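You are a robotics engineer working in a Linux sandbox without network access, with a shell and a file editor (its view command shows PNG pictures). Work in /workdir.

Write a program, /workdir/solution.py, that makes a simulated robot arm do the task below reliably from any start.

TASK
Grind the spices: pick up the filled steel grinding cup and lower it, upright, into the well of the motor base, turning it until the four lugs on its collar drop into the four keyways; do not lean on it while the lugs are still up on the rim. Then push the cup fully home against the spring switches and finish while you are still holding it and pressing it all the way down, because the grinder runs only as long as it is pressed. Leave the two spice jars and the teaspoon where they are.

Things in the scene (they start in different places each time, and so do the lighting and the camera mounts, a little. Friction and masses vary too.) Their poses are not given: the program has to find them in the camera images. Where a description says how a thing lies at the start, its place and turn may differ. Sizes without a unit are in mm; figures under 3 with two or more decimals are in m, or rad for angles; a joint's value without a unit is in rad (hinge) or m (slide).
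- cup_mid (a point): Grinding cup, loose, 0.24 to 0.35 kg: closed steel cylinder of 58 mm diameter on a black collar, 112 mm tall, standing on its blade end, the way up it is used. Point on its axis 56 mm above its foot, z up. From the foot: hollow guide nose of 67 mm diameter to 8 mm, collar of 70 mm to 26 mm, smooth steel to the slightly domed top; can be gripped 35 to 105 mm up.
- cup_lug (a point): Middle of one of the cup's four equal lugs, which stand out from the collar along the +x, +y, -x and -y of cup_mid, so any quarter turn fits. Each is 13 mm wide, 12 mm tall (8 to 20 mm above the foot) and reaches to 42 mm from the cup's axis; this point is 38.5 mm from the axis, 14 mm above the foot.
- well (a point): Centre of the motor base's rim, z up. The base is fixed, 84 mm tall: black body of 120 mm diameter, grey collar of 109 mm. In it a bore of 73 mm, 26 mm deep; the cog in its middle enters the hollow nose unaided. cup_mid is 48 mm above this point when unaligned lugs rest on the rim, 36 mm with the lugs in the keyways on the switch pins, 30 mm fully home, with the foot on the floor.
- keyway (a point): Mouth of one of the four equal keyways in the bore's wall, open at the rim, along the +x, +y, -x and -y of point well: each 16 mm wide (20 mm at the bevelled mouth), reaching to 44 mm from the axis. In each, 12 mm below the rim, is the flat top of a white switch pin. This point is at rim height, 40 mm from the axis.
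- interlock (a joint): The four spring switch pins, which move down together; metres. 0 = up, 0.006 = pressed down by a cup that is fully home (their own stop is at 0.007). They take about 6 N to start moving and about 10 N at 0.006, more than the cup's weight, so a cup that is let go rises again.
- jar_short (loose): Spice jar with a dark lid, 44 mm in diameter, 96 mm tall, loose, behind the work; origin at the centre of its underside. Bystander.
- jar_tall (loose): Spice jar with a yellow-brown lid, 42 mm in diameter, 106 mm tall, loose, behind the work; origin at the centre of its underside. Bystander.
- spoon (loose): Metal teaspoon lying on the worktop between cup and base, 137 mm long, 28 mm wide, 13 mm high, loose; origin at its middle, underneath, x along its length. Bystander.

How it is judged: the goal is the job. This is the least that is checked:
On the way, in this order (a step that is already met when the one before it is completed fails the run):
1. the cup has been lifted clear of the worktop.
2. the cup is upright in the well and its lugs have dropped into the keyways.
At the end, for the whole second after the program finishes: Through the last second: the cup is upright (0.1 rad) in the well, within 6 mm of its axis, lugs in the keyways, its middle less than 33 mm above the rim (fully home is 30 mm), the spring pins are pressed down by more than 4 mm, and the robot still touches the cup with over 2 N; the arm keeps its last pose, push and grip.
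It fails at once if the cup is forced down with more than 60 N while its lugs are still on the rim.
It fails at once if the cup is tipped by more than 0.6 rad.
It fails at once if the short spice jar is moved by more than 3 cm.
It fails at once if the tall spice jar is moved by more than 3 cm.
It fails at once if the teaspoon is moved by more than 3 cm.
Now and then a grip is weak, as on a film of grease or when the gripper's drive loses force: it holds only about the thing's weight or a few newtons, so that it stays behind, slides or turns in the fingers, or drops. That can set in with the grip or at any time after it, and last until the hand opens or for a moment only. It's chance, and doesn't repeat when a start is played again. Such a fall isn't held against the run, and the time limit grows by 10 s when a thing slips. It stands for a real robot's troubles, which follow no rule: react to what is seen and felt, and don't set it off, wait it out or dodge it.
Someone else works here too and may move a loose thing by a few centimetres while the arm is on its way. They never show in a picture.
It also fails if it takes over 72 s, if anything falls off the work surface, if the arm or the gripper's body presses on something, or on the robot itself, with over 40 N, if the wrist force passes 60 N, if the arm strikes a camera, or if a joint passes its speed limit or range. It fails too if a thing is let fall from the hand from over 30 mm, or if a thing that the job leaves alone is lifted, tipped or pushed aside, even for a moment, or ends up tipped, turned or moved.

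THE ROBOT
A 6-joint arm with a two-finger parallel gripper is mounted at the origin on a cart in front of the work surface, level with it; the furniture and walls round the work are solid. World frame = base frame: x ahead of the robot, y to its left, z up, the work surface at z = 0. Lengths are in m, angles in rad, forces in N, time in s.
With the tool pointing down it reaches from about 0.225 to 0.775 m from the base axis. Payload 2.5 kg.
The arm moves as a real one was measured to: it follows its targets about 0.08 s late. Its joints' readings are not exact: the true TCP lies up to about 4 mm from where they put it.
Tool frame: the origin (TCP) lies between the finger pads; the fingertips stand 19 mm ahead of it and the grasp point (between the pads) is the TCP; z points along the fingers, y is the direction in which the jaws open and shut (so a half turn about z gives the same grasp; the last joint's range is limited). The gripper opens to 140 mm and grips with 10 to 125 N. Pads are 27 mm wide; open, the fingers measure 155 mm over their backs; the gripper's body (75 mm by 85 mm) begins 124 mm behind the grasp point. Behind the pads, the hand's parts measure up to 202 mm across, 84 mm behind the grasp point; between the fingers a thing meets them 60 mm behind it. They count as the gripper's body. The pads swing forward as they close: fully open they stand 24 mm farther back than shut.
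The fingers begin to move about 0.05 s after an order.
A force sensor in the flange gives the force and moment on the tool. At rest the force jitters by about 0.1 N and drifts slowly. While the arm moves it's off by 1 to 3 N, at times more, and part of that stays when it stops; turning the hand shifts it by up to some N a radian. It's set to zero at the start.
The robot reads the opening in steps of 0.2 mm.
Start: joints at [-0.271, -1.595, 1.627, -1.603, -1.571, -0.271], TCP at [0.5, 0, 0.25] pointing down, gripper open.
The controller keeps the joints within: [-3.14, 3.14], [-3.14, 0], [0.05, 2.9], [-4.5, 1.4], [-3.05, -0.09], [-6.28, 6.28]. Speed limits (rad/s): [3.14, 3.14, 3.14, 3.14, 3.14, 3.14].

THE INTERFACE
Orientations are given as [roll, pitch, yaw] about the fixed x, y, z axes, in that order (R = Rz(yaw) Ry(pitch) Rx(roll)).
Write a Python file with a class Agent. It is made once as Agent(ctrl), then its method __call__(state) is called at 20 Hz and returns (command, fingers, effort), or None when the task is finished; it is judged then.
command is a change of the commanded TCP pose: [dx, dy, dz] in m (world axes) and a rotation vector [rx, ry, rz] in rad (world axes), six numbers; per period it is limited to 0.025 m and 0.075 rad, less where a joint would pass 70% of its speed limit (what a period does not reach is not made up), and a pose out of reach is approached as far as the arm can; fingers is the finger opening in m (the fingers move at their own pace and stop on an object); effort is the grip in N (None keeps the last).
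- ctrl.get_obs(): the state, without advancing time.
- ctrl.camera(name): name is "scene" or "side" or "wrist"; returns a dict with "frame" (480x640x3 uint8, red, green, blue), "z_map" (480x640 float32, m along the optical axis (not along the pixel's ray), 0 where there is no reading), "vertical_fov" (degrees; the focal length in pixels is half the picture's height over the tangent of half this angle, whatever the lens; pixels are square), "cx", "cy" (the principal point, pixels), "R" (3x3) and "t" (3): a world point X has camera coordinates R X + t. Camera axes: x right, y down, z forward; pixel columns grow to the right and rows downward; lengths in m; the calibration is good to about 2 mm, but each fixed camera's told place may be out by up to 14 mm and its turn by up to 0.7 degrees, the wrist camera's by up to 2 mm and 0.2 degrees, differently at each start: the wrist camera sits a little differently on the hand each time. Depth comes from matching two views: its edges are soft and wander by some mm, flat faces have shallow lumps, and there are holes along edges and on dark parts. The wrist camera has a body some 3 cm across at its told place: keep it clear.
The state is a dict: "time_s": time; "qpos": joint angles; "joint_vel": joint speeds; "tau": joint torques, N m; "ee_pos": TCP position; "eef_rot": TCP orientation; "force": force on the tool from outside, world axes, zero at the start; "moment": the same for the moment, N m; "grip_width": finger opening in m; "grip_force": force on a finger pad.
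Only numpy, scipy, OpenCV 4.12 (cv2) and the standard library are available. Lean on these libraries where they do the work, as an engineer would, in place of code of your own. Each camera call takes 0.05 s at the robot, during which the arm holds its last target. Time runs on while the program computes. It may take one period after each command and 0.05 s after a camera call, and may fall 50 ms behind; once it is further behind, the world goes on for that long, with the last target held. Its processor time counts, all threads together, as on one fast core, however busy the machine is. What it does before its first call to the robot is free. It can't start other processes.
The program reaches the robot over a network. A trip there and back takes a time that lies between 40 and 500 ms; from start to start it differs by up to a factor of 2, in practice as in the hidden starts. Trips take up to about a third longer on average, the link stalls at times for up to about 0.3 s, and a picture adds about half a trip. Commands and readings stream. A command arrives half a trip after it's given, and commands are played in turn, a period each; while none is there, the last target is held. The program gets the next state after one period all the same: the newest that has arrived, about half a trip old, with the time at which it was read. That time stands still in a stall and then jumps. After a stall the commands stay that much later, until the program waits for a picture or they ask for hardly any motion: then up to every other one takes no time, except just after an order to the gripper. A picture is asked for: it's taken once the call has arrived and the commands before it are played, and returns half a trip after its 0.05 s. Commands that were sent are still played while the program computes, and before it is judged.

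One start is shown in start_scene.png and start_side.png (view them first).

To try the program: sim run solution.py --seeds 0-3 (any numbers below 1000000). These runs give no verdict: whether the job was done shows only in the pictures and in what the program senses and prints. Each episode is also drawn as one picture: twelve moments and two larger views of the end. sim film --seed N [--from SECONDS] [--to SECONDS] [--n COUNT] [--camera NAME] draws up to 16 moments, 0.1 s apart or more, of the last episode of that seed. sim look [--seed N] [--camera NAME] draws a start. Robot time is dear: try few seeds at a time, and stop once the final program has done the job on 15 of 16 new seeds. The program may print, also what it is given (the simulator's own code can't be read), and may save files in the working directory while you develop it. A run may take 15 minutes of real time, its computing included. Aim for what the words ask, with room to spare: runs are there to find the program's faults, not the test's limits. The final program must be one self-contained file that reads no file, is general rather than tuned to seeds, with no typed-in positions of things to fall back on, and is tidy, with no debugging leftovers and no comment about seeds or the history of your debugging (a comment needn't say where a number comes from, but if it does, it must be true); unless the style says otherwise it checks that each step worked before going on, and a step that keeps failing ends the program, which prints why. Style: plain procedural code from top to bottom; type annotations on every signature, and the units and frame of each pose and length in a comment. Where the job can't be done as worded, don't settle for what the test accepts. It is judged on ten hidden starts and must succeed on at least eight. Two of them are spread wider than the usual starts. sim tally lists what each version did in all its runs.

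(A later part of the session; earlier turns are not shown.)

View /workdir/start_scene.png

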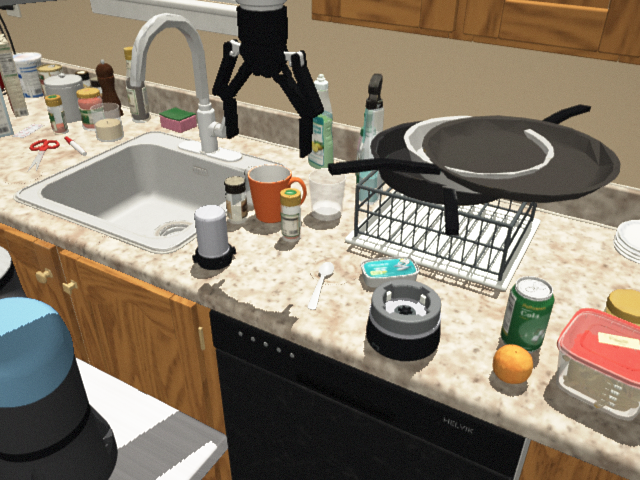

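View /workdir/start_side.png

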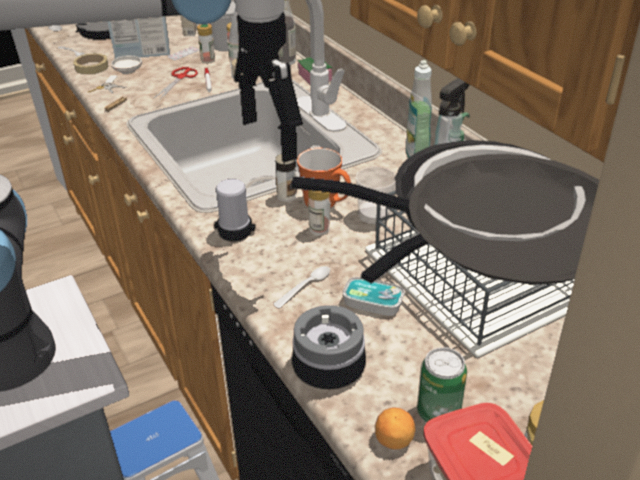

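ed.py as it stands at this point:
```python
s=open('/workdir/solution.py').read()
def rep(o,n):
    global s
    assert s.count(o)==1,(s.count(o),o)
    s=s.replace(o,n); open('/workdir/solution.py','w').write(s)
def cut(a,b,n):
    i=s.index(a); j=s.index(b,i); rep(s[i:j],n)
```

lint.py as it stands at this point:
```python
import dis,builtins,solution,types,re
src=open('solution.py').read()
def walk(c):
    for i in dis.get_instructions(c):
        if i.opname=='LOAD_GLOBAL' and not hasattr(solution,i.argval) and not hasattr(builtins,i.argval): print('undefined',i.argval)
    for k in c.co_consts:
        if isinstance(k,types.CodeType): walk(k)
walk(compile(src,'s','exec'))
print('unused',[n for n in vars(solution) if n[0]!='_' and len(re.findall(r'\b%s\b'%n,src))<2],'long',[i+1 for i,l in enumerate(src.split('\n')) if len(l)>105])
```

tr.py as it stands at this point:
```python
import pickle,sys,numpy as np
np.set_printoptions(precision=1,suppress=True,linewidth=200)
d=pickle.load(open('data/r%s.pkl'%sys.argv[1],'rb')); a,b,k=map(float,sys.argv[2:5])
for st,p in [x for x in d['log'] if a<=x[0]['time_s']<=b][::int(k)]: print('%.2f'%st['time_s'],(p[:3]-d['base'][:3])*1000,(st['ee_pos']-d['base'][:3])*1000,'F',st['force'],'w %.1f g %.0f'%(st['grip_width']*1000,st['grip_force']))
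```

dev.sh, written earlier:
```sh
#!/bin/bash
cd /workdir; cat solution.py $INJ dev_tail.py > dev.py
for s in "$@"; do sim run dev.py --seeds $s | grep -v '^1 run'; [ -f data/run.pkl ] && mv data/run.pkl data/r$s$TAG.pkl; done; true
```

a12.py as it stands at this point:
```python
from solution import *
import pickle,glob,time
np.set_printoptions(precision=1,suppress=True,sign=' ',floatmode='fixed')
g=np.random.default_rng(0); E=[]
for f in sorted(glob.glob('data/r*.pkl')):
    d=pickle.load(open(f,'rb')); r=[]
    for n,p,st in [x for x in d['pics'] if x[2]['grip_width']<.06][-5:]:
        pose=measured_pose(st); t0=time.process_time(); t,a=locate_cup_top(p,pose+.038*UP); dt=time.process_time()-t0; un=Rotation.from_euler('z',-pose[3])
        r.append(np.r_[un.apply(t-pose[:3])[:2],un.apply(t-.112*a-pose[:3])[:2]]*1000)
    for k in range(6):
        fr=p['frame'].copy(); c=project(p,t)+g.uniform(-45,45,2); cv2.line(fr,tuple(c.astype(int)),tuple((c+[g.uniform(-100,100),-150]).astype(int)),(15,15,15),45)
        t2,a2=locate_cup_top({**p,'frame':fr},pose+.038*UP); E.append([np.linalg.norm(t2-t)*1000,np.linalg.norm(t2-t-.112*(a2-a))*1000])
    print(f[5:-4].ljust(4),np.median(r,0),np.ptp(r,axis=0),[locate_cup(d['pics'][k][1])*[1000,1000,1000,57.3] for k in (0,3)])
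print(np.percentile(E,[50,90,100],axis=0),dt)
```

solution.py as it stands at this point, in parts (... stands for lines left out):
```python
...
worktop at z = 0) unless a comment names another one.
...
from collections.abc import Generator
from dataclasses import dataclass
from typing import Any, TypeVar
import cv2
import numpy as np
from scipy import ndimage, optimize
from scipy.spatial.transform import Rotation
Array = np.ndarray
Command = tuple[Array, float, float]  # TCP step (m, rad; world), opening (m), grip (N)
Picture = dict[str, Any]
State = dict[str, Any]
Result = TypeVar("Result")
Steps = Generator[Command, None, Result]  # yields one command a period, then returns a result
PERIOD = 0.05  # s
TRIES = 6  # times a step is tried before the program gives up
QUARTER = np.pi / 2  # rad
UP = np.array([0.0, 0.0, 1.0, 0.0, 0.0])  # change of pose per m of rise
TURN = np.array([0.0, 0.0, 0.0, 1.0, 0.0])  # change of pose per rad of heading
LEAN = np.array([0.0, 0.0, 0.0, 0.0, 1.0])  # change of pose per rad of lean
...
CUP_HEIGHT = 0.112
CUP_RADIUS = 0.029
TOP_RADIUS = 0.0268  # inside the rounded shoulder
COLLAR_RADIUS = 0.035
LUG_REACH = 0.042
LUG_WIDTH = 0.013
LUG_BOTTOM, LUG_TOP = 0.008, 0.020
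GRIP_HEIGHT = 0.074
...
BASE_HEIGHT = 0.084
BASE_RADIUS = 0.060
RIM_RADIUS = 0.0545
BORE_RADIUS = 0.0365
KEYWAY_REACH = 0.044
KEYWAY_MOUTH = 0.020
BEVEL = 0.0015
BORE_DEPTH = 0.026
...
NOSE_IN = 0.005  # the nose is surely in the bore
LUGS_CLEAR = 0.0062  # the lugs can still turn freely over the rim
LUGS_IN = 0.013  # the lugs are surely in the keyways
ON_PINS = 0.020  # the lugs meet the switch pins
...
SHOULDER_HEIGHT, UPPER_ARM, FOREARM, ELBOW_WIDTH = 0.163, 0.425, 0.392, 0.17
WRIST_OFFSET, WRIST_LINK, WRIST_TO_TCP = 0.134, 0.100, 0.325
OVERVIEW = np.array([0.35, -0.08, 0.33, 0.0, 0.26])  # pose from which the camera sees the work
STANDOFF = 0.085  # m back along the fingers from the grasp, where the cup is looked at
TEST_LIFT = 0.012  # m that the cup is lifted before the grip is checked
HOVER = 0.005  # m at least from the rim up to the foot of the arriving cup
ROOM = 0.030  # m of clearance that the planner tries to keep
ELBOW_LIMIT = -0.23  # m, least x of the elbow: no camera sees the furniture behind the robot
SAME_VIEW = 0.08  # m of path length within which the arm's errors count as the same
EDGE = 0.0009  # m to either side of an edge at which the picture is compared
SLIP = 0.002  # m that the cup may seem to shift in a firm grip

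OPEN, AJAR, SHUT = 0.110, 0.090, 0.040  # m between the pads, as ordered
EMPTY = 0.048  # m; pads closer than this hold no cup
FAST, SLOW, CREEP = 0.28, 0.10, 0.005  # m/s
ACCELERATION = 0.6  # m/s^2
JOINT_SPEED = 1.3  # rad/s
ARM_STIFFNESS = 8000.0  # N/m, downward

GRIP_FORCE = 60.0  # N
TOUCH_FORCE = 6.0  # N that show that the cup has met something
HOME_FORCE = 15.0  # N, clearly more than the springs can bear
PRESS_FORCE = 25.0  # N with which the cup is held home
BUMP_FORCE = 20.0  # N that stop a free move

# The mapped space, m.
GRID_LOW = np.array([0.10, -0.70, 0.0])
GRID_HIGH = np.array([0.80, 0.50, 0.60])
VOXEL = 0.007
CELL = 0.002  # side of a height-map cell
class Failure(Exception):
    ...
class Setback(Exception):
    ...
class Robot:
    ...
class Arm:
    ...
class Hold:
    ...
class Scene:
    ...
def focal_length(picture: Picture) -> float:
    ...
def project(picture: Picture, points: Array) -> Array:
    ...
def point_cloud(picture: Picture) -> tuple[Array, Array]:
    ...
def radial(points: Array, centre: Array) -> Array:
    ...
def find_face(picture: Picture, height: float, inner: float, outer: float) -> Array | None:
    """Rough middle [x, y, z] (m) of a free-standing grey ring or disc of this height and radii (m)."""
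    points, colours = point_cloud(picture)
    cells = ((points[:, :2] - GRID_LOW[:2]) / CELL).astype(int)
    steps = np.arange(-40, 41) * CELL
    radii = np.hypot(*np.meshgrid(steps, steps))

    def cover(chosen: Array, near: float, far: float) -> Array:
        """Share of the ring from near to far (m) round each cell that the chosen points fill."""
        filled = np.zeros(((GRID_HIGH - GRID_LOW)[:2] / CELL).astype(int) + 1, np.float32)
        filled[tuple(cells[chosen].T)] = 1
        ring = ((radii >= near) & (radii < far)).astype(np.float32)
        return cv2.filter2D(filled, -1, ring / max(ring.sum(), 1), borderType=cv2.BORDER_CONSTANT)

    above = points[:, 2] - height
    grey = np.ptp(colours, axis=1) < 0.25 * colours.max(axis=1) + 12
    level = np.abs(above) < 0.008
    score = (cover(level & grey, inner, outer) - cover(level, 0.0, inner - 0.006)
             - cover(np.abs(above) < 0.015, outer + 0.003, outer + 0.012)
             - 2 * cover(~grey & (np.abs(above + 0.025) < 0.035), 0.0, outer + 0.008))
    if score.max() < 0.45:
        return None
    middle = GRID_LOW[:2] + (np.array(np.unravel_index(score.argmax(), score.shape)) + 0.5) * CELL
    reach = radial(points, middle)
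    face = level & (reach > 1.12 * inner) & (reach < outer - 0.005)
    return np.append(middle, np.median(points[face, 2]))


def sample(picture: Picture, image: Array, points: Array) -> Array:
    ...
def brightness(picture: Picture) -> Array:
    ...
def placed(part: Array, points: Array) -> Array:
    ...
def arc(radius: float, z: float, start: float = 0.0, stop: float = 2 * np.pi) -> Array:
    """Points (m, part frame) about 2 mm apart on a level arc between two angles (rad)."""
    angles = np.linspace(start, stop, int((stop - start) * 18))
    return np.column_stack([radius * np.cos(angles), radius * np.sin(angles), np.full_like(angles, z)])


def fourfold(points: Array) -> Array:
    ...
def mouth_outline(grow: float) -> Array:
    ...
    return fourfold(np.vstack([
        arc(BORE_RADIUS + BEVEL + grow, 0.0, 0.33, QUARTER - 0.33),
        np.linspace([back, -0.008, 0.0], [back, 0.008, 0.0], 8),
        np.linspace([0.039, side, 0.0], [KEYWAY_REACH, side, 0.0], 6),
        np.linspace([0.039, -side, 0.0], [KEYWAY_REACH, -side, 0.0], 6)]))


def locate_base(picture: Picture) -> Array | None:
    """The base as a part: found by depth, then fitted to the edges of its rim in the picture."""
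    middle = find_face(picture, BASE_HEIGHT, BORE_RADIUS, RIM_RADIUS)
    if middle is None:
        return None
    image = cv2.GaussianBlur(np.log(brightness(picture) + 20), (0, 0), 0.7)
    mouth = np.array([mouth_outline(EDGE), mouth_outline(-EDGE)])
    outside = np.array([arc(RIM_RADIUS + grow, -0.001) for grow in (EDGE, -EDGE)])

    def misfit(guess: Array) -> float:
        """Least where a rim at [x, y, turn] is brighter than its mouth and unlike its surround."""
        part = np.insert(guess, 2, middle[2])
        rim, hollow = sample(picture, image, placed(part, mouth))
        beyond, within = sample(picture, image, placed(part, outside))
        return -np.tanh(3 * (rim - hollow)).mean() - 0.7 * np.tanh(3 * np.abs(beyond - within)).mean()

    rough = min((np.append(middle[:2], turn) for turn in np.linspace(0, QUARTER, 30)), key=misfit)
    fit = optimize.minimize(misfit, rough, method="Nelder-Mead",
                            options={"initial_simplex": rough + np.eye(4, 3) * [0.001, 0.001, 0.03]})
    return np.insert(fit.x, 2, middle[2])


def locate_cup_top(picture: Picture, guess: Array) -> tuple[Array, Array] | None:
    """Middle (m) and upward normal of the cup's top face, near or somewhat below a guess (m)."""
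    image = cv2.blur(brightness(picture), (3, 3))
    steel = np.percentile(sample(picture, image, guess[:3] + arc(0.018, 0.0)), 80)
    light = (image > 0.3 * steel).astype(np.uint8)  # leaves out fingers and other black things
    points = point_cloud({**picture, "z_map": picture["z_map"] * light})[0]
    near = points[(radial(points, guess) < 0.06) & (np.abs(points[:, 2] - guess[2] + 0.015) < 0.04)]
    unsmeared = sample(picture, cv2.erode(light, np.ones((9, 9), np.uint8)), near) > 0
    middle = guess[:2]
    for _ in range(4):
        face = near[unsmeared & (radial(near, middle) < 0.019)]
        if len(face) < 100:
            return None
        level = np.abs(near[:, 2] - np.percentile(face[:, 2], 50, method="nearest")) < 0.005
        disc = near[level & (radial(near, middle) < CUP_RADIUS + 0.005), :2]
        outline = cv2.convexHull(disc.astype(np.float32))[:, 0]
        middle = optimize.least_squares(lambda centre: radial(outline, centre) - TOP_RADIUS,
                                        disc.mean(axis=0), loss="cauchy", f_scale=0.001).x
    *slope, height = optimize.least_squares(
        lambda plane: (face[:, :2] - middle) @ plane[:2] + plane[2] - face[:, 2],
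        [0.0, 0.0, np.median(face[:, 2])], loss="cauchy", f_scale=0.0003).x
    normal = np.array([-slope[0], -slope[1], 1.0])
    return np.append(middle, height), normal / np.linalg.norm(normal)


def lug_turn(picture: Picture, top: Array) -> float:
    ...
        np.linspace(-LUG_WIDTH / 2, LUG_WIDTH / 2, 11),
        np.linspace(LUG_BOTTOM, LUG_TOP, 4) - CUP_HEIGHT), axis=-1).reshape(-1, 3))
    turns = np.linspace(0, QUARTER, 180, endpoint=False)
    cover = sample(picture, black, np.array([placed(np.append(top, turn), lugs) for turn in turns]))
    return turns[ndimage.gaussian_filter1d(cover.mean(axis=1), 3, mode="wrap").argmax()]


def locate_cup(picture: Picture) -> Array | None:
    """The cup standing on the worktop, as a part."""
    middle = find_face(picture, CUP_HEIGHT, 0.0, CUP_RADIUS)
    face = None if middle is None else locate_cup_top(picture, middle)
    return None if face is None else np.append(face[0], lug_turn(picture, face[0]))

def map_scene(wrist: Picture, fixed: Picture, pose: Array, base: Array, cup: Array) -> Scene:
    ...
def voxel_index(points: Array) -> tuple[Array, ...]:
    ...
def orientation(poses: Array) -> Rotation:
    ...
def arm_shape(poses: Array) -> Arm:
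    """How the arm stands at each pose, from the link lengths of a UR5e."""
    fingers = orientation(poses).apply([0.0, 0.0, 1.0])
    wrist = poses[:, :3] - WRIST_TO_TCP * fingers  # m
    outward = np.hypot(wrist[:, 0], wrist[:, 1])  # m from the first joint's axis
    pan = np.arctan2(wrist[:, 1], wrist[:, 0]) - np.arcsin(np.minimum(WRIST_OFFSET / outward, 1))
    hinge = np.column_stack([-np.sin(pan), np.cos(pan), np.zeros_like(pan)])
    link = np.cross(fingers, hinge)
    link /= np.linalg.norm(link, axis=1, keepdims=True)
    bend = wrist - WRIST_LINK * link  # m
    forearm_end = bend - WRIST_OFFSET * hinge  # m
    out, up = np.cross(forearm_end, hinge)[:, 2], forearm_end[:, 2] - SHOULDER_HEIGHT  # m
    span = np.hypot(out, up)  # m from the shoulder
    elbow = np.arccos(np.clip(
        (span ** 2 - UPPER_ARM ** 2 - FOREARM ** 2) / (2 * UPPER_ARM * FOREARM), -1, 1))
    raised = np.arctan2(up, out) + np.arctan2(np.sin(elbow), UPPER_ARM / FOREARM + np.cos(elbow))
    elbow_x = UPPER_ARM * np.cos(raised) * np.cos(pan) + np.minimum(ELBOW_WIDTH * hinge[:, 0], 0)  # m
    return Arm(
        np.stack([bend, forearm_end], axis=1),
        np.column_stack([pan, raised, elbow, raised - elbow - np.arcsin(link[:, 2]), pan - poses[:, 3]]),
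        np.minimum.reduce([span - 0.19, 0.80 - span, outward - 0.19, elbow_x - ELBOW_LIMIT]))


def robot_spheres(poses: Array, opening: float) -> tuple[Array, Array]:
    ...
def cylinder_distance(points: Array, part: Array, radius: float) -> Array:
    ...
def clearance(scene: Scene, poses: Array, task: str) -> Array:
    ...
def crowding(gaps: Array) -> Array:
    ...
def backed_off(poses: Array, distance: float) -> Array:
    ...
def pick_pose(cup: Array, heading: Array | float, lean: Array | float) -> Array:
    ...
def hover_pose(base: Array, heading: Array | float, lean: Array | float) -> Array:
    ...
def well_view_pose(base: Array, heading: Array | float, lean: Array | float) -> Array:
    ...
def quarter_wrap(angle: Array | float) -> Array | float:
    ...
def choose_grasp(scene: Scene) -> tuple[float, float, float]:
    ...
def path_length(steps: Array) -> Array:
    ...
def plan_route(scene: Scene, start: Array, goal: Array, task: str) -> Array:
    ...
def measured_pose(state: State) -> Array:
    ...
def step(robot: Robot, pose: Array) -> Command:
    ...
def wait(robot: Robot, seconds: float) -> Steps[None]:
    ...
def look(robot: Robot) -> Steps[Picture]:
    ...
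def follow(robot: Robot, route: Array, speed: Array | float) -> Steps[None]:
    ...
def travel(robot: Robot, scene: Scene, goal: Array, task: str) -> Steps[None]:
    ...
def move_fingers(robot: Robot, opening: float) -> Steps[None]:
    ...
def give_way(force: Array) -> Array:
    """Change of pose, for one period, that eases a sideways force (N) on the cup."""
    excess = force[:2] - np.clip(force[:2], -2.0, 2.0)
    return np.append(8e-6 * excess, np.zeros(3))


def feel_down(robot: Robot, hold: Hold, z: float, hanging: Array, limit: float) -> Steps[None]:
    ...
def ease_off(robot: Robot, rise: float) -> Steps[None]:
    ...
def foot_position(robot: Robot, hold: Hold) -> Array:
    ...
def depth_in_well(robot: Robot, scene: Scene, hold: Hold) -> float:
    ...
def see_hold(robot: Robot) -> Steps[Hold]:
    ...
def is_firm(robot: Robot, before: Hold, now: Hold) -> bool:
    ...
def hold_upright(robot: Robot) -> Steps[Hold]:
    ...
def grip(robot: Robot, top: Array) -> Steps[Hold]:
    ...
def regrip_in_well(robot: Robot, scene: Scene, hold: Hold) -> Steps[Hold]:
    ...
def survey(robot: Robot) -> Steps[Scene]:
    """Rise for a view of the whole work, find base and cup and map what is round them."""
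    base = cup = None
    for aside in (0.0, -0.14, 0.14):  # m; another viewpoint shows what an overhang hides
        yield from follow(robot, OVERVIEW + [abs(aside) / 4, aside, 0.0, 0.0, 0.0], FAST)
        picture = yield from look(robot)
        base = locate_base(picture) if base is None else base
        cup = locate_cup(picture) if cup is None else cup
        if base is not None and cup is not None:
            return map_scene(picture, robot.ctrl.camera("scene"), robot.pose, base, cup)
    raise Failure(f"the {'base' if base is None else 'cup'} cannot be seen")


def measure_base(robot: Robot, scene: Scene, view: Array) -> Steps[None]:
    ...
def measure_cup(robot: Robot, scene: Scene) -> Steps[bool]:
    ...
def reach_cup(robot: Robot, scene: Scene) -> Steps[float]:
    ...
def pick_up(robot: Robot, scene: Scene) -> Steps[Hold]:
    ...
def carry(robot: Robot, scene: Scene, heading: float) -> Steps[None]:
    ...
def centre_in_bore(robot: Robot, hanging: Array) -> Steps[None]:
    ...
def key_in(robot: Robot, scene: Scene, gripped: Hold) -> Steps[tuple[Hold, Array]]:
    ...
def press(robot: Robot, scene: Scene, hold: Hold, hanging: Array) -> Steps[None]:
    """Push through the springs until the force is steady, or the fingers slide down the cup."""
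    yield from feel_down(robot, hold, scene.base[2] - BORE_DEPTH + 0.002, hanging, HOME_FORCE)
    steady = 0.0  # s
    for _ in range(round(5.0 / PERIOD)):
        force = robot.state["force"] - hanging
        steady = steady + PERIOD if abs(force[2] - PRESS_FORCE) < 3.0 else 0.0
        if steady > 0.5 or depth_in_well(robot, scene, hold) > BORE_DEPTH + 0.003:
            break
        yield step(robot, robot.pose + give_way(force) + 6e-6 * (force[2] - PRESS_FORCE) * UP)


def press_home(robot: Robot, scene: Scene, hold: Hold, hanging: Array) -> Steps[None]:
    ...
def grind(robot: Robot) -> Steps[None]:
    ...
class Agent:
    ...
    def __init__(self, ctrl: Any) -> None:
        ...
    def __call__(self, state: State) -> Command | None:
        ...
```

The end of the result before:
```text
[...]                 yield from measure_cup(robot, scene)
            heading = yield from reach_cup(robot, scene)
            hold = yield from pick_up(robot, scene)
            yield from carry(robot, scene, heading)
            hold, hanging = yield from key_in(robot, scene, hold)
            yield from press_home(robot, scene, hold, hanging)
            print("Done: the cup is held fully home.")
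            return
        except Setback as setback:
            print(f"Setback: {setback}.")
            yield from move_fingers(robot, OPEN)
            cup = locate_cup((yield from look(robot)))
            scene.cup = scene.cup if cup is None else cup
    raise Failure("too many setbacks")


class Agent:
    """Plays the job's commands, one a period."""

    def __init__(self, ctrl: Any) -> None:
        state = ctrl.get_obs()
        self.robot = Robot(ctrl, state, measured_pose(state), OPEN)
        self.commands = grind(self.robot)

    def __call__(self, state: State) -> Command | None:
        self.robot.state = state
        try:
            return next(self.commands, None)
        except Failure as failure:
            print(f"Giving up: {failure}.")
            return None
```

```bash
cd /workdir; python3 - <<'E'
from ed import *
rep("Points (m, part frame) about 2 mm apart on a level arc between two angles (rad).","Points (m, part frame) on a level arc of this radius and height (m) between two angles (rad).")
rep("    steps = np.arange(-40, 41) * CELL\n","    steps = np.arange(-40, 41) * CELL  # m\n")
rep("    above = points[:, 2] - height\n","    above = points[:, 2] - height  # m\n")
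rep("np.clip(force[:2], -2.0, 2.0)\n    return np.append(8e-6 * excess,","np.clip(force[:2], -2.0, 2.0)  # N beyond the sensor's error\n    return np.append(SIDE_GAIN * excess,")
rep("6e-6 * (force[2]","PRESS_GAIN * (force[2]")
rep("# N/m, downward\n","# N/m, downward\nSIDE_GAIN, PRESS_GAIN = 8e-6, 6e-6  # m moved in a period per N of force error\n")
rep("    bend = wrist - WRIST_LINK","    bend = wrist - WRIST_LINK")
import pickle,glob,numpy as np
m={'__name__':'ed','S':[]}; exec(open('solution.py').read().replace("    if score.max() < 0.45","    k=np.unravel_index(score.argmax(), score.shape); o=score.copy(); o[max(k[0]-25,0):k[0]+25,k[1]-25:k[1]+25]=0; S.append((score.max(),o.max()))\n    if score.max() < 0.45"),m)
out={}
for f in glob.glob('data/r*.pkl'):
    d=pickle.load(open(f,'rb'))
    for nm,k in (('locate_base',0),('locate_base',2),('locate_cup',0),('locate_cup',3)): m[nm](d['pics'][k][1]); out.setdefault((nm,k),[]).append(m['S'][-1])
for k,v in out.items(): v=np.array(v); print(k,'best min',v[:,0].min(),'runner-up max',v[:,1].max())
E
python3 lint.py; sim run solution.py --seeds 100-105
```

```text
('locate_base', 0) best min 0.73879075 runner-up max 0.10699728
('locate_base', 2) best min 0.7748447 runner-up max 0.1611655
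('locate_cup', 0) best min 0.70225567 runner-up max 0.69660723
('locate_cup', 3) best min 0.81804514 runner-up max 0.8026433
unused ['Agent'] long []
seed 100: ran (30.72 s, 1.41 s of it while the program computed)
  peaks (forces smoothed over 0.04 s; joint_speed as a share of its limit): {'wrist_N': 21.86, 'joint_speed': 0.25}
  printed:
    The grip is weak; standing the cup down to grip it again.
    The cup is 26.0 mm down the well, pressed with 23 N.
    Done: the cup is held fully home.
seed 101: ran (26.47 s, 1.32 s of it while the program computed)
  peaks (forces smoothed over 0.04 s; joint_speed as a share of its limit): {'wrist_N': 20.67, 'joint_speed': 0.25}
  printed:
    The cup is 25.9 mm down the well, pressed with 23 N.
    Done: the cup is held fully home.
seed 102: ran (29.56 s, 1.62 s of it while the program computed)
  peaks (forces smoothed over 0.04 s; joint_speed as a share of its limit): {'wrist_N': 24.06, 'joint_speed': 0.27}; upsets: ['grinder_cup was moved 26 mm at 6.2 s']
  printed:
    The cup has moved; planning again.
    The cup is 26.2 mm down the well, pressed with 23 N.
    Done: the cup is held fully home.
seed 103: ran (35.43 s, 1.55 s of it while the program computed)
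  peaks (forces smoothed over 0.04 s; joint_speed as a share of its limit): {'wrist_N': 21.76, 'joint_speed': 0.41}; upsets: ['grinder_cup was moved 18 mm at 6.2 s']
  printed:
    The cup has moved; planning again.
    The cup is 21.9 mm down the well, pressed with 7 N.
    It is not held home; gripping it again.
    The cup is 26.6 mm down the well, pressed with 23 N.
    Done: the cup is held fully home.
seed 104: ran (25.33 s, 1.28 s of it while the program computed)
  peaks (forces smoothed over 0.04 s; joint_speed as a share of its limit): {'wrist_N': 22.44, 'joint_speed': 0.33}
  printed:
    The cup is 25.9 mm down the well, pressed with 23 N.
    Done: the cup is held fully home.
seed 105: ran (47.84 s, 1.54 s of it while the program computed)
  peaks (forces smoothed over 0.04 s; joint_speed as a share of its limit): {'wrist_N': 22.11, 'joint_speed': 0.52}; upsets: ['grinder_cup was moved 29 mm at 6.8 s']
  printed:
    The cup has moved; planning again.
    The collar or a lug is on the rim; centring the cup.
    The cup is 23.4 mm down the well, pressed with 21 N.
    It is not held home; gripping it again.
    The cup is 25.5 mm down the well, pressed with 25 N.
    Done: the cup is held fully home.
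seed 100 drawn, picture: /workdir/pics/film_65_100.png
seed 101 drawn, picture: /workdir/pics/film_65_101.png
seed 102 drawn, picture: /workdir/pics/film_65_102.png
seed 103 drawn, picture: /workdir/pics/film_65_103.png
seed 104 drawn, picture: /workdir/pics/film_65_104.png
seed 105 drawn, picture: /workdir/pics/film_65_105.png
6 run
```

```bash
cd /workdir; ./dev.sh 105; python3 tr.py 105 18 50 6; cat > a13.py <<'E'
import pickle,glob,numpy as np,solution
np.set_printoptions(precision=3,suppress=True)
m={'__name__':'solution','S':[]}; exec(open('solution.py').read().replace("    if score.max() <","    k=np.unravel_index(score.argmax(), score.shape); o=score.copy(); o[max(k[0]-25,0):k[0]+25,k[1]-25:k[1]+25]=0; S.append(np.r_[score.max(),o.max(),GRID_LOW[:2]+CELL*np.array(np.unravel_index(o.argmax(),o.shape))])\n    if score.max() <"),m)
for f in sorted(glob.glob('data/r*.pkl')):
    d=pickle.load(open(f,'rb')); o=[]
    for nm,k in (('locate_cup',0),('locate_cup',3),('locate_base',0),('locate_base',2)): m[nm](d['pics'][k][1]); o.append(m['S'][-1][:4 if 'cup' in nm else 2])
    print(f,*o)
E
python3 a13.py
```

```text
seed 105: ran (47.65 s, 1.71 s of it while the program computed)
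  peaks (forces smoothed over 0.04 s; joint_speed as a share of its limit): {'wrist_N': 22.1, 'joint_speed': 0.5}; upsets: ['grinder_cup was moved 29 mm at 6.8 s']
  printed:
    1.7 survey [ 479.9 -333.4   80.5   90.8] [524.3 -21.1 107.7  40.5]
    5.0 measure_base [ 481.5 -331.1   80.7   90.7] from [ 0.3 50. ]
    8.4 measure_cup [546.4  -2.2 112.4  41. ] from [-50.  50.]
    The cup has moved; planning again.
    10.0 measure_cup [546.   -1.9 111.6  42.5] from [-35.  50.]
    11.7 measure_cup [545.9  -1.2 111.8  42. ] from [-35.  50.]
    13.2 see_hold [ 1.1 -1.8 37.6] [  1.1  -1.7 -74.4] depth 80.7 F [-4.1  5.5  3.7] grip 59
    14.1 see_hold [ 1.3 -1.6 37.7] [  1.7  -1.8 -74.3] depth 69.6 F [-2.4  2.1 -5. ] grip 60
       tight carry -18
    19.4 see_hold [ 0.7 -1.8 37.5] [  1.3  -1.4 -74.5] depth -4.2 F [-6.4 -1.1 -4.8] grip 60
    23.7 see_hold [ 1.2 -1.4 37.6] [  1.5  -1.4 -74.4] depth 8.7 F [-7.9 -0.4  0.3] grip 60
    The collar or a lug is on the rim; centring the cup.
    30.3 see_hold [ 0.8 -1.9 37.4] [  2.   -1.6 -74.6] depth 14.0 F [-2.7 -2.3 -9.2] grip 61
    37.5 see_hold [ 0.7 -1.6 37.7] [  1.2  -1.7 -74.3] depth 23.3 F [-8.6  1.1 15.9] grip 62
    The cup is 23.3 mm down the well, pressed with 21 N.
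    It is not held home; gripping it again.
    38.9 see_hold [ 2.9 -2.2 38.5] [  2.   -2.1 -73.5] depth 19.2 F [-5.3 -1.8 -2.5] grip 0
    40.3 see_hold [ 0.3 -1.5 37.6] [ -0.7  -0.8 -74.4] depth 19.5 F [-15.    3.4   6.2] grip 59
    46.2 see_hold [-0.  -1.4 37.7] [  0.3  -1.4 -74.3] depth 25.5 F [-10.6   2.1  19.6] grip 60
    The cup is 25.5 mm down the well, pressed with 24 N.
    Done: the cup is held fully home.
seed 105 drawn, picture: /workdir/pics/film_66_105.png
18.01 [-8.4  8.9 79.3] [-12.7  13.3  79.1] F [-6.7 -1.3 -4.6] w 55.2 g 60
18.31 [-4.7  4.9 79.2] [-8.5  8.9 79. ] F [-7.  -1.5 -4.5] w 55.2 g 60
18.60 [-1.5  1.6 79.1] [-4.9  5.1 78.8] F [-6.2 -1.2 -4.4] w 55.2 g 60
18.91 [ 0.  0. 79.] [-1.7  1.7 78.7] F [-6.6 -0.5 -4.4] w 55.2 g 60
19.52 [-1.4  1.  77.6] [-0.2  0.1 78.6] F [-6.8 -0.9 -5.1] w 55.2 g 60
19.82 [-1.6  1.1 77.5] [-1.6  1.2 77.2] F [-6.4 -0.2 -4.7] w 55.2 g 60
20.12 [-1.6  1.1 76.7] [-1.7  1.2 77.1] F [-5.9 -0.6 -4.5] w 55.2 g 60
20.40 [-1.6  1.1 75.3] [-1.7  1.2 76.5] F [-5.8 -0.8 -4.5] w 55.2 g 60
20.72 [-1.6  1.1 73.9] [-1.7  1.2 75. ] F [-6.2 -1.2 -5.1] w 55.2 g 60
21.02 [-1.6  1.1 72.5] [-1.7  1.2 73.6] F [-6.1 -1.1 -4.8] w 55.2 g 60
21.32 [-1.6  1.1 71. ] [-1.7  1.2 72.1] F [-6.1 -1.4 -4.6] w 55.2 g 60
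21.58 [-1.6  1.1 69.5] [-1.7  1.2 70.8] F [-6.1 -1.2 -4.3] w 55.2 g 60
21.93 [-1.6  1.1 68.7] [-1.7  1.2 69.5] F [-6.2 -1.4 -4.4] w 55.2 g 60
22.23 [-1.6  1.1 67.3] [-1.7  1.2 68.3] F [-5.6 -0.9 -4. ] w 55.2 g 60
22.53 [-1.6  1.1 65.8] [-1.7  1.2 66.8] F [-6.1 -0.9 -4.2] w 55.2 g 60
22.67 [-1.6  1.1 64.8] [-1.7  1.2 66.2] F [-6.5 -0.9 -3.4] w 55.2 g 60
23.12 [-1.6  1.1 65.6] [-1.4  1.1 65.4] F [-10.1   1.2   5.3] w 55.2 g 61
23.80 [-1.6  1.1 66.7] [-1.6  1.1 65.7] F [-7.7 -0.6  0.4] w 55.2 g 60
24.09 [-1.1  1.4 68.2] [-1.7  1.2 66.4] F [-6.5 -1.1 -4.9] w 55.2 g 60
24.43 [-2.6  2.8 68.2] [-1.3  1.7 67.9] F [-6.7 -2.2 -4.9] w 55.2 g 60
24.73 [-4.1 -0.7 68.2] [-3.2  2.5 68. ] F [-4.8 -2.7 -4.5] w 55.2 g 60
25.02 [ 0.2 -1.5 68.2] [-3.9 -0.9 67.9] F [-6.6 -1.4 -5.1] w 55.2 g 60
25.32 [ 0.6  2.8 68.2] [-0.  -1.1 67.5] F [-14.7  -1.4  -2.9] w 55.2 g 61
25.62 [-4.2  3.  68.2] [-0.3  2.2 67.9] F [-9.2 -9.  -5.8] w 55.2 g 61
25.89 [-4.6 -2.  68.2] [-4.1  2.6 68.3] F [-1.7 -4.5 -5.2] w 55.2 g 60
26.23 [-0.1 -2.3 68.2] [-4.5 -1.5 67.8] F [-6.   2.4 -4.6] w 55.2 g 61
26.52 [-0.2  2.3 68.2] [-0.7 -1.9 67.4] F [-15.5   2.1  -1.8] w 55.2 g 61
26.79 [-3.9  1.3 68.2] [-0.3  1.5 67.8] F [-7.9 -6.  -5.1] w 55.2 g 61
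27.12 [-2.8  0.  68.2] [-4.   1.5 67.9] F [-6.5 -0.7 -5.3] w 55.2 g 61
27.41 [-2.8  0.  68.2] [-3.   0.2 67.9] F [-6.3 -0.7 -4.9] w 55.2 g 61
27.71 [-2.8  0.  68. ] [-3.   0.2 67.9] F [-6.5 -1.  -5. ] w 55.2 g 61
28.01 [-2.8  0.  66.5] [-3.   0.2 67.6] F [-6.8 -1.  -4.9] w 55.2 g 61
28.32 [-2.8  0.  65. ] [-3.   0.2 66. ] F [-6.6 -1.1 -4.5] w 55.2 g 61
28.62 [-2.8  0.  63.6] [-2.9  0.1 64.7] F [-6.2 -0.6 -3.2] w 55.2 g 61
28.91 [-2.8  0.  62.2] [-2.8  0.2 63.4] F [-7.3 -0.  -1.5] w 55.2 g 61
29.22 [-2.8  0.  61. ] [-2.8  0.2 62.2] F [-8.7  0.7  0.5] w 55.2 g 61
29.48 [-2.8  0.1 60. ] [-2.8  0.2 61.2] F [-9.4  1.1  1.6] w 55.2 g 61
29.82 [-2.8  0.1 61.2] [-2.8  0.2 60.3] F [-8.3  1.   0.4] w 55.2 g 61
30.48 [-2.8  0.1 60.4] [-3.   0.3 60.6] F [-2.7 -2.5 -9.3] w 55.2 g 61
30.78 [-2.8  0.1 58.9] [-2.7  0.2 60.2] F [-10.    1.6   1.6] w 55.2 g 61
31.09 [-2.9  0.1 57.4] [-2.7  0.2 58.9] F [-11.1   1.9   3.8] w 55.2 g 62
31.39 [-3.   0.1 55.9] [-2.8  0.2 57.6] F [-11.1   1.3   4.6] w 55.2 g 62
31.69 [-3.1  0.2 54.4] [-2.8  0.2 56.2] F [-10.7   1.4   5.9] w 55.2 g 62
31.98 [-3.2  0.2 52.9] [-2.8  0.2 55.1] F [-11.4   3.2  10.6] w 55.2 g 62
32.27 [-3.4  0.3 52.6] [-2.7  0.2 54.1] F [-13.1   4.2  14.3] w 55.2 g 62
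32.58 [-3.6  0.5 52.4] [-2.8  0.3 53.9] F [-11.3   3.5  14.2] w 55.2 g 62
32.87 [-3.7  0.6 52.2] [-3.   0.3 53.8] F [-9.2  2.2 12.6] w 55.2 g 62
33.18 [-3.7  0.6 51.9] [-3.   0.4 53.6] F [-8.6  1.9 13.2] w 55.2 g 62
33.47 [-3.7  0.7 51.7] [-3.   0.4 53.4] F [-8.   1.7 13.1] w 55.2 g 62
33.77 [-3.7  0.7 51.4] [-3.   0.4 53.2] F [-8.2  1.8 14. ] w 55.2 g 62
34.05 [-3.7  0.7 51.2] [-3.   0.5 53. ] F [-8.4  1.9 13.5] w 55.2 g 62
34.36 [-3.7  0.8 51. ] [-3.   0.5 52.7] F [-8.   1.5 13.9] w 55.2 g 62
34.67 [-3.7  0.8 50.7] [-3.   0.5 52.5] F [-8.   1.5 14. ] w 55.2 g 62
34.97 [-3.7  0.8 50.5] [-3.   0.5 52.4] F [-8.3  1.4 15. ] w 55.2 g 62
35.27 [-3.7  0.8 50.3] [-3.   0.5 52.2] F [-8.1  1.2 14.3] w 55.2 g 62
35.58 [-3.8  0.9 50.1] [-3.   0.5 52. ] F [-8.   1.1 14.5] w 55.2 g 62
35.86 [-3.8  0.9 49.9] [-3.   0.6 51.8] F [-8.4  0.9 14.5] w 55.2 g 62
36.18 [-3.8  0.9 49.7] [-3.   0.6 51.6] F [-8.5  0.8 15.1] w 55.2 g 62
36.48 [-3.8  0.9 49.6] [-3.   0.6 51.4] F [-8.6  1.  15.5] w 55.2 g 62
36.79 [-3.8  0.9 49.4] [-3.   0.6 51.2] F [-8.4  0.9 15.3] w 55.2 g 62
37.07 [-3.8  0.9 49.3] [-3.   0.5 51.1] F [-8.7  1.2 15.4] w 55.2 g 62
37.73 [-3.8  0.9 53.3] [-3.   0.5 51. ] F [-9.   0.9 15.9] w 55.2 g 62
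38.02 [-3.8  0.9 54.3] [-3.5  0.6 54.1] F [ 2.4 -6.3 -5.6] w 55.2 g 61
38.33 [-3.8  0.9 54.3] [-3.7  0.8 54.4] F [-6.1 -1.8 -2. ] w 61.4 g 0
38.98 [-3.1  0.6 54.4] [-3.8  0.9 54.3] F [-5.3 -1.6 -2.5] w 89.9 g 0
39.29 [-0.5 -0.6 54.8] [-2.5  0.3 54.5] F [-5.9 -1.2 -1.7] w 89.9 g 0
39.56 [-0.5 -0.6 54.8] [-0.4 -0.5 54.8] F [-5.8 -1.3 -1.8] w 77.1 g 0
39.89 [-0.5 -0.6 54.8] [-0.4 -0.3 54.9] F [-15.8   3.8   6.6] w 55.4 g 59
40.53 [-0.7 -0.5 53.5] [-0.5 -0.3 54.9] F [-15.1   3.6   6.5] w 55.4 g 59
40.83 [-1.2 -0.3 52.8] [-0.6 -0.4 54.1] F [-18.9   4.2  13.5] w 55.4 g 59
41.15 [-1.6 -0.2 52.5] [-0.9 -0.3 53.5] F [-12.1   2.5   8.8] w 55.4 g 59
41.42 [-1.6 -0.1 52. ] [-1.2 -0.2 53.2] F [-6.4  0.8  5.2] w 55.4 g 59
41.75 [-1.6 -0.1 51.5] [-1.2 -0.1 52.7] F [-6.1  0.4  5.1] w 55.4 g 59
42.03 [-1.6 -0.1 50.9] [-1.2 -0.1 52.2] F [-6.4  1.1  5.1] w 55.4 g 59
42.33 [-1.6 -0.1 50.4] [-1.2 -0.2 51.7] F [-6.7  1.   6.1] w 55.4 g 59
42.64 [-1.6 -0.1 49.9] [-1.2 -0.2 51.3] F [-7.1  0.9  6.4] w 55.4 g 59
42.94 [-1.6 -0.1 49.4] [-1.2 -0.2 50.7] F [-7.3  1.1  7.4] w 55.4 g 59
43.23 [-1.6 -0.1 49. ] [-1.2 -0.2 50.3] F [-7.8  1.5  7.3] w 55.4 g 59
43.53 [-1.6 -0.1 48.5] [-1.2 -0.1 49.9] F [-7.4  1.4  8.2] w 55.4 g 59
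43.83 [-1.6 -0.1 48.1] [-1.1 -0.1 49.5] F [-8.1  1.4  8.3] w 55.4 g 59
44.12 [-1.6 -0.  47.7] [-1.1 -0.1 49.1] F [-8.7  1.9  9.5] w 55.4 g 60
44.42 [-1.8  0.1 47.4] [-1.1 -0.1 49. ] F [-14.4   4.1  16.3] w 55.4 g 60
44.74 [-2.1  0.2 47.3] [-1.1 -0.1 48.9] F [-12.7   3.3  16.4] w 55.4 g 60
45.04 [-2.1  0.3 47.1] [-1.3 -0.1 48.9] F [-5.9  0.7 13.3] w 55.4 g 60
45.35 [-2.1  0.3 46.9] [-1.2 -0.1 48.9] F [-7.6  1.  16.1] w 55.4 g 60
45.65 [-2.2  0.3 46.8] [-1.2 -0.1 48.8] F [-10.7   2.1  19.1] w 55.4 g 60
data/r0.pkl [ 0.846  0.661  0.528 -0.46 ] [ 0.878  0.003  0.67  -0.112] [0.806 0.087] [0.812 0.092]
data/r1.pkl [ 0.827  0.689  0.528 -0.458] [ 0.872  0.803  0.528 -0.456] [0.798 0.092] [0.807 0.095]
data/r10.pkl [ 0.808  0.589  0.528 -0.458] [ 0.821  0.029  0.676 -0.134] [0.808 0.082] [0.806 0.119]
data/r105.pkl [ 0.824  0.65   0.53  -0.462] [ 0.849  0.337  0.528 -0.462] [0.79  0.101] [0.822 0.193]
data/r11d.pkl [ 0.812  0.614  0.526 -0.46 ] [ 0.865  0.017  0.678 -0.1  ] [0.83 0.09] [0.775 0.09 ]
data/r12e.pkl [ 0.836  0.608  0.528 -0.458] [0.818 0.035 0.498 0.162] [0.804 0.079] [0.78  0.144]
data/r13.pkl [ 0.83   0.663  0.53  -0.464] [ 0.902  0.001  0.68  -0.244] [0.778 0.103] [0.848 0.128]
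data/r15d.pkl [ 0.817  0.63   0.526 -0.458] [ 0.872  0.012  0.668 -0.11 ] [0.79  0.088] [0.805 0.09 ]
data/r2.pkl [ 0.702  0.654  0.528 -0.462] [ 0.883  0.     0.566 -0.586] [0.762 0.107] [0.797 0.1  ]
data/r20.pkl [ 0.826  0.617  0.528 -0.46 ] [ 0.878  0.717  0.53  -0.458] [0.819 0.086] [0.817 0.123]
data/r21.pkl [ 0.802  0.593  0.528 -0.46 ] [ 0.892  0.013  0.678 -0.142] [0.807 0.095] [0.799 0.088]
data/r22.pkl [ 0.791  0.697  0.53  -0.462] [ 0.863  0.691  0.53  -0.46 ] [0.739 0.089] [0.825 0.103]
data/r23.pkl [ 0.788  0.657  0.528 -0.462] [ 0.902  0.006  0.686 -0.096] [0.783 0.092] [0.818 0.095]
data/r3.pkl [ 0.843  0.613  0.528 -0.458] [ 0.878  0.629  0.528 -0.458] [0.811 0.085] [0.82  0.086]
data/r4a.pkl [ 0.735  0.667  0.53  -0.46 ] [ 0.881  0.01   0.658 -0.096] [0.759 0.103] [0.818 0.107]
data/r5.pkl [ 0.821  0.653  0.53  -0.462] [ 0.881  0.267  0.53  -0.458] [0.794 0.105] [0.783 0.109]
data/r6.pkl [ 0.798  0.645  0.528 -0.46 ] [ 0.895  0.003  0.68  -0.192] [0.798 0.084] [0.823 0.091]
data/r7.pkl [ 0.811  0.663  0.528 -0.46 ] [ 0.886  0.659  0.53  -0.458] [0.75  0.094] [0.845 0.161]
data/r8b.pkl [ 0.818  0.583  0.526 -0.46 ] [ 0.892  0.02   0.668 -0.096] [0.811 0.095] [0.805 0.094]
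data/r9c.pkl [ 0.844  0.589  0.53  -0.462] [ 0.89   0.024  0.678 -0.382] [0.776 0.097] [0.838 0.104]
```

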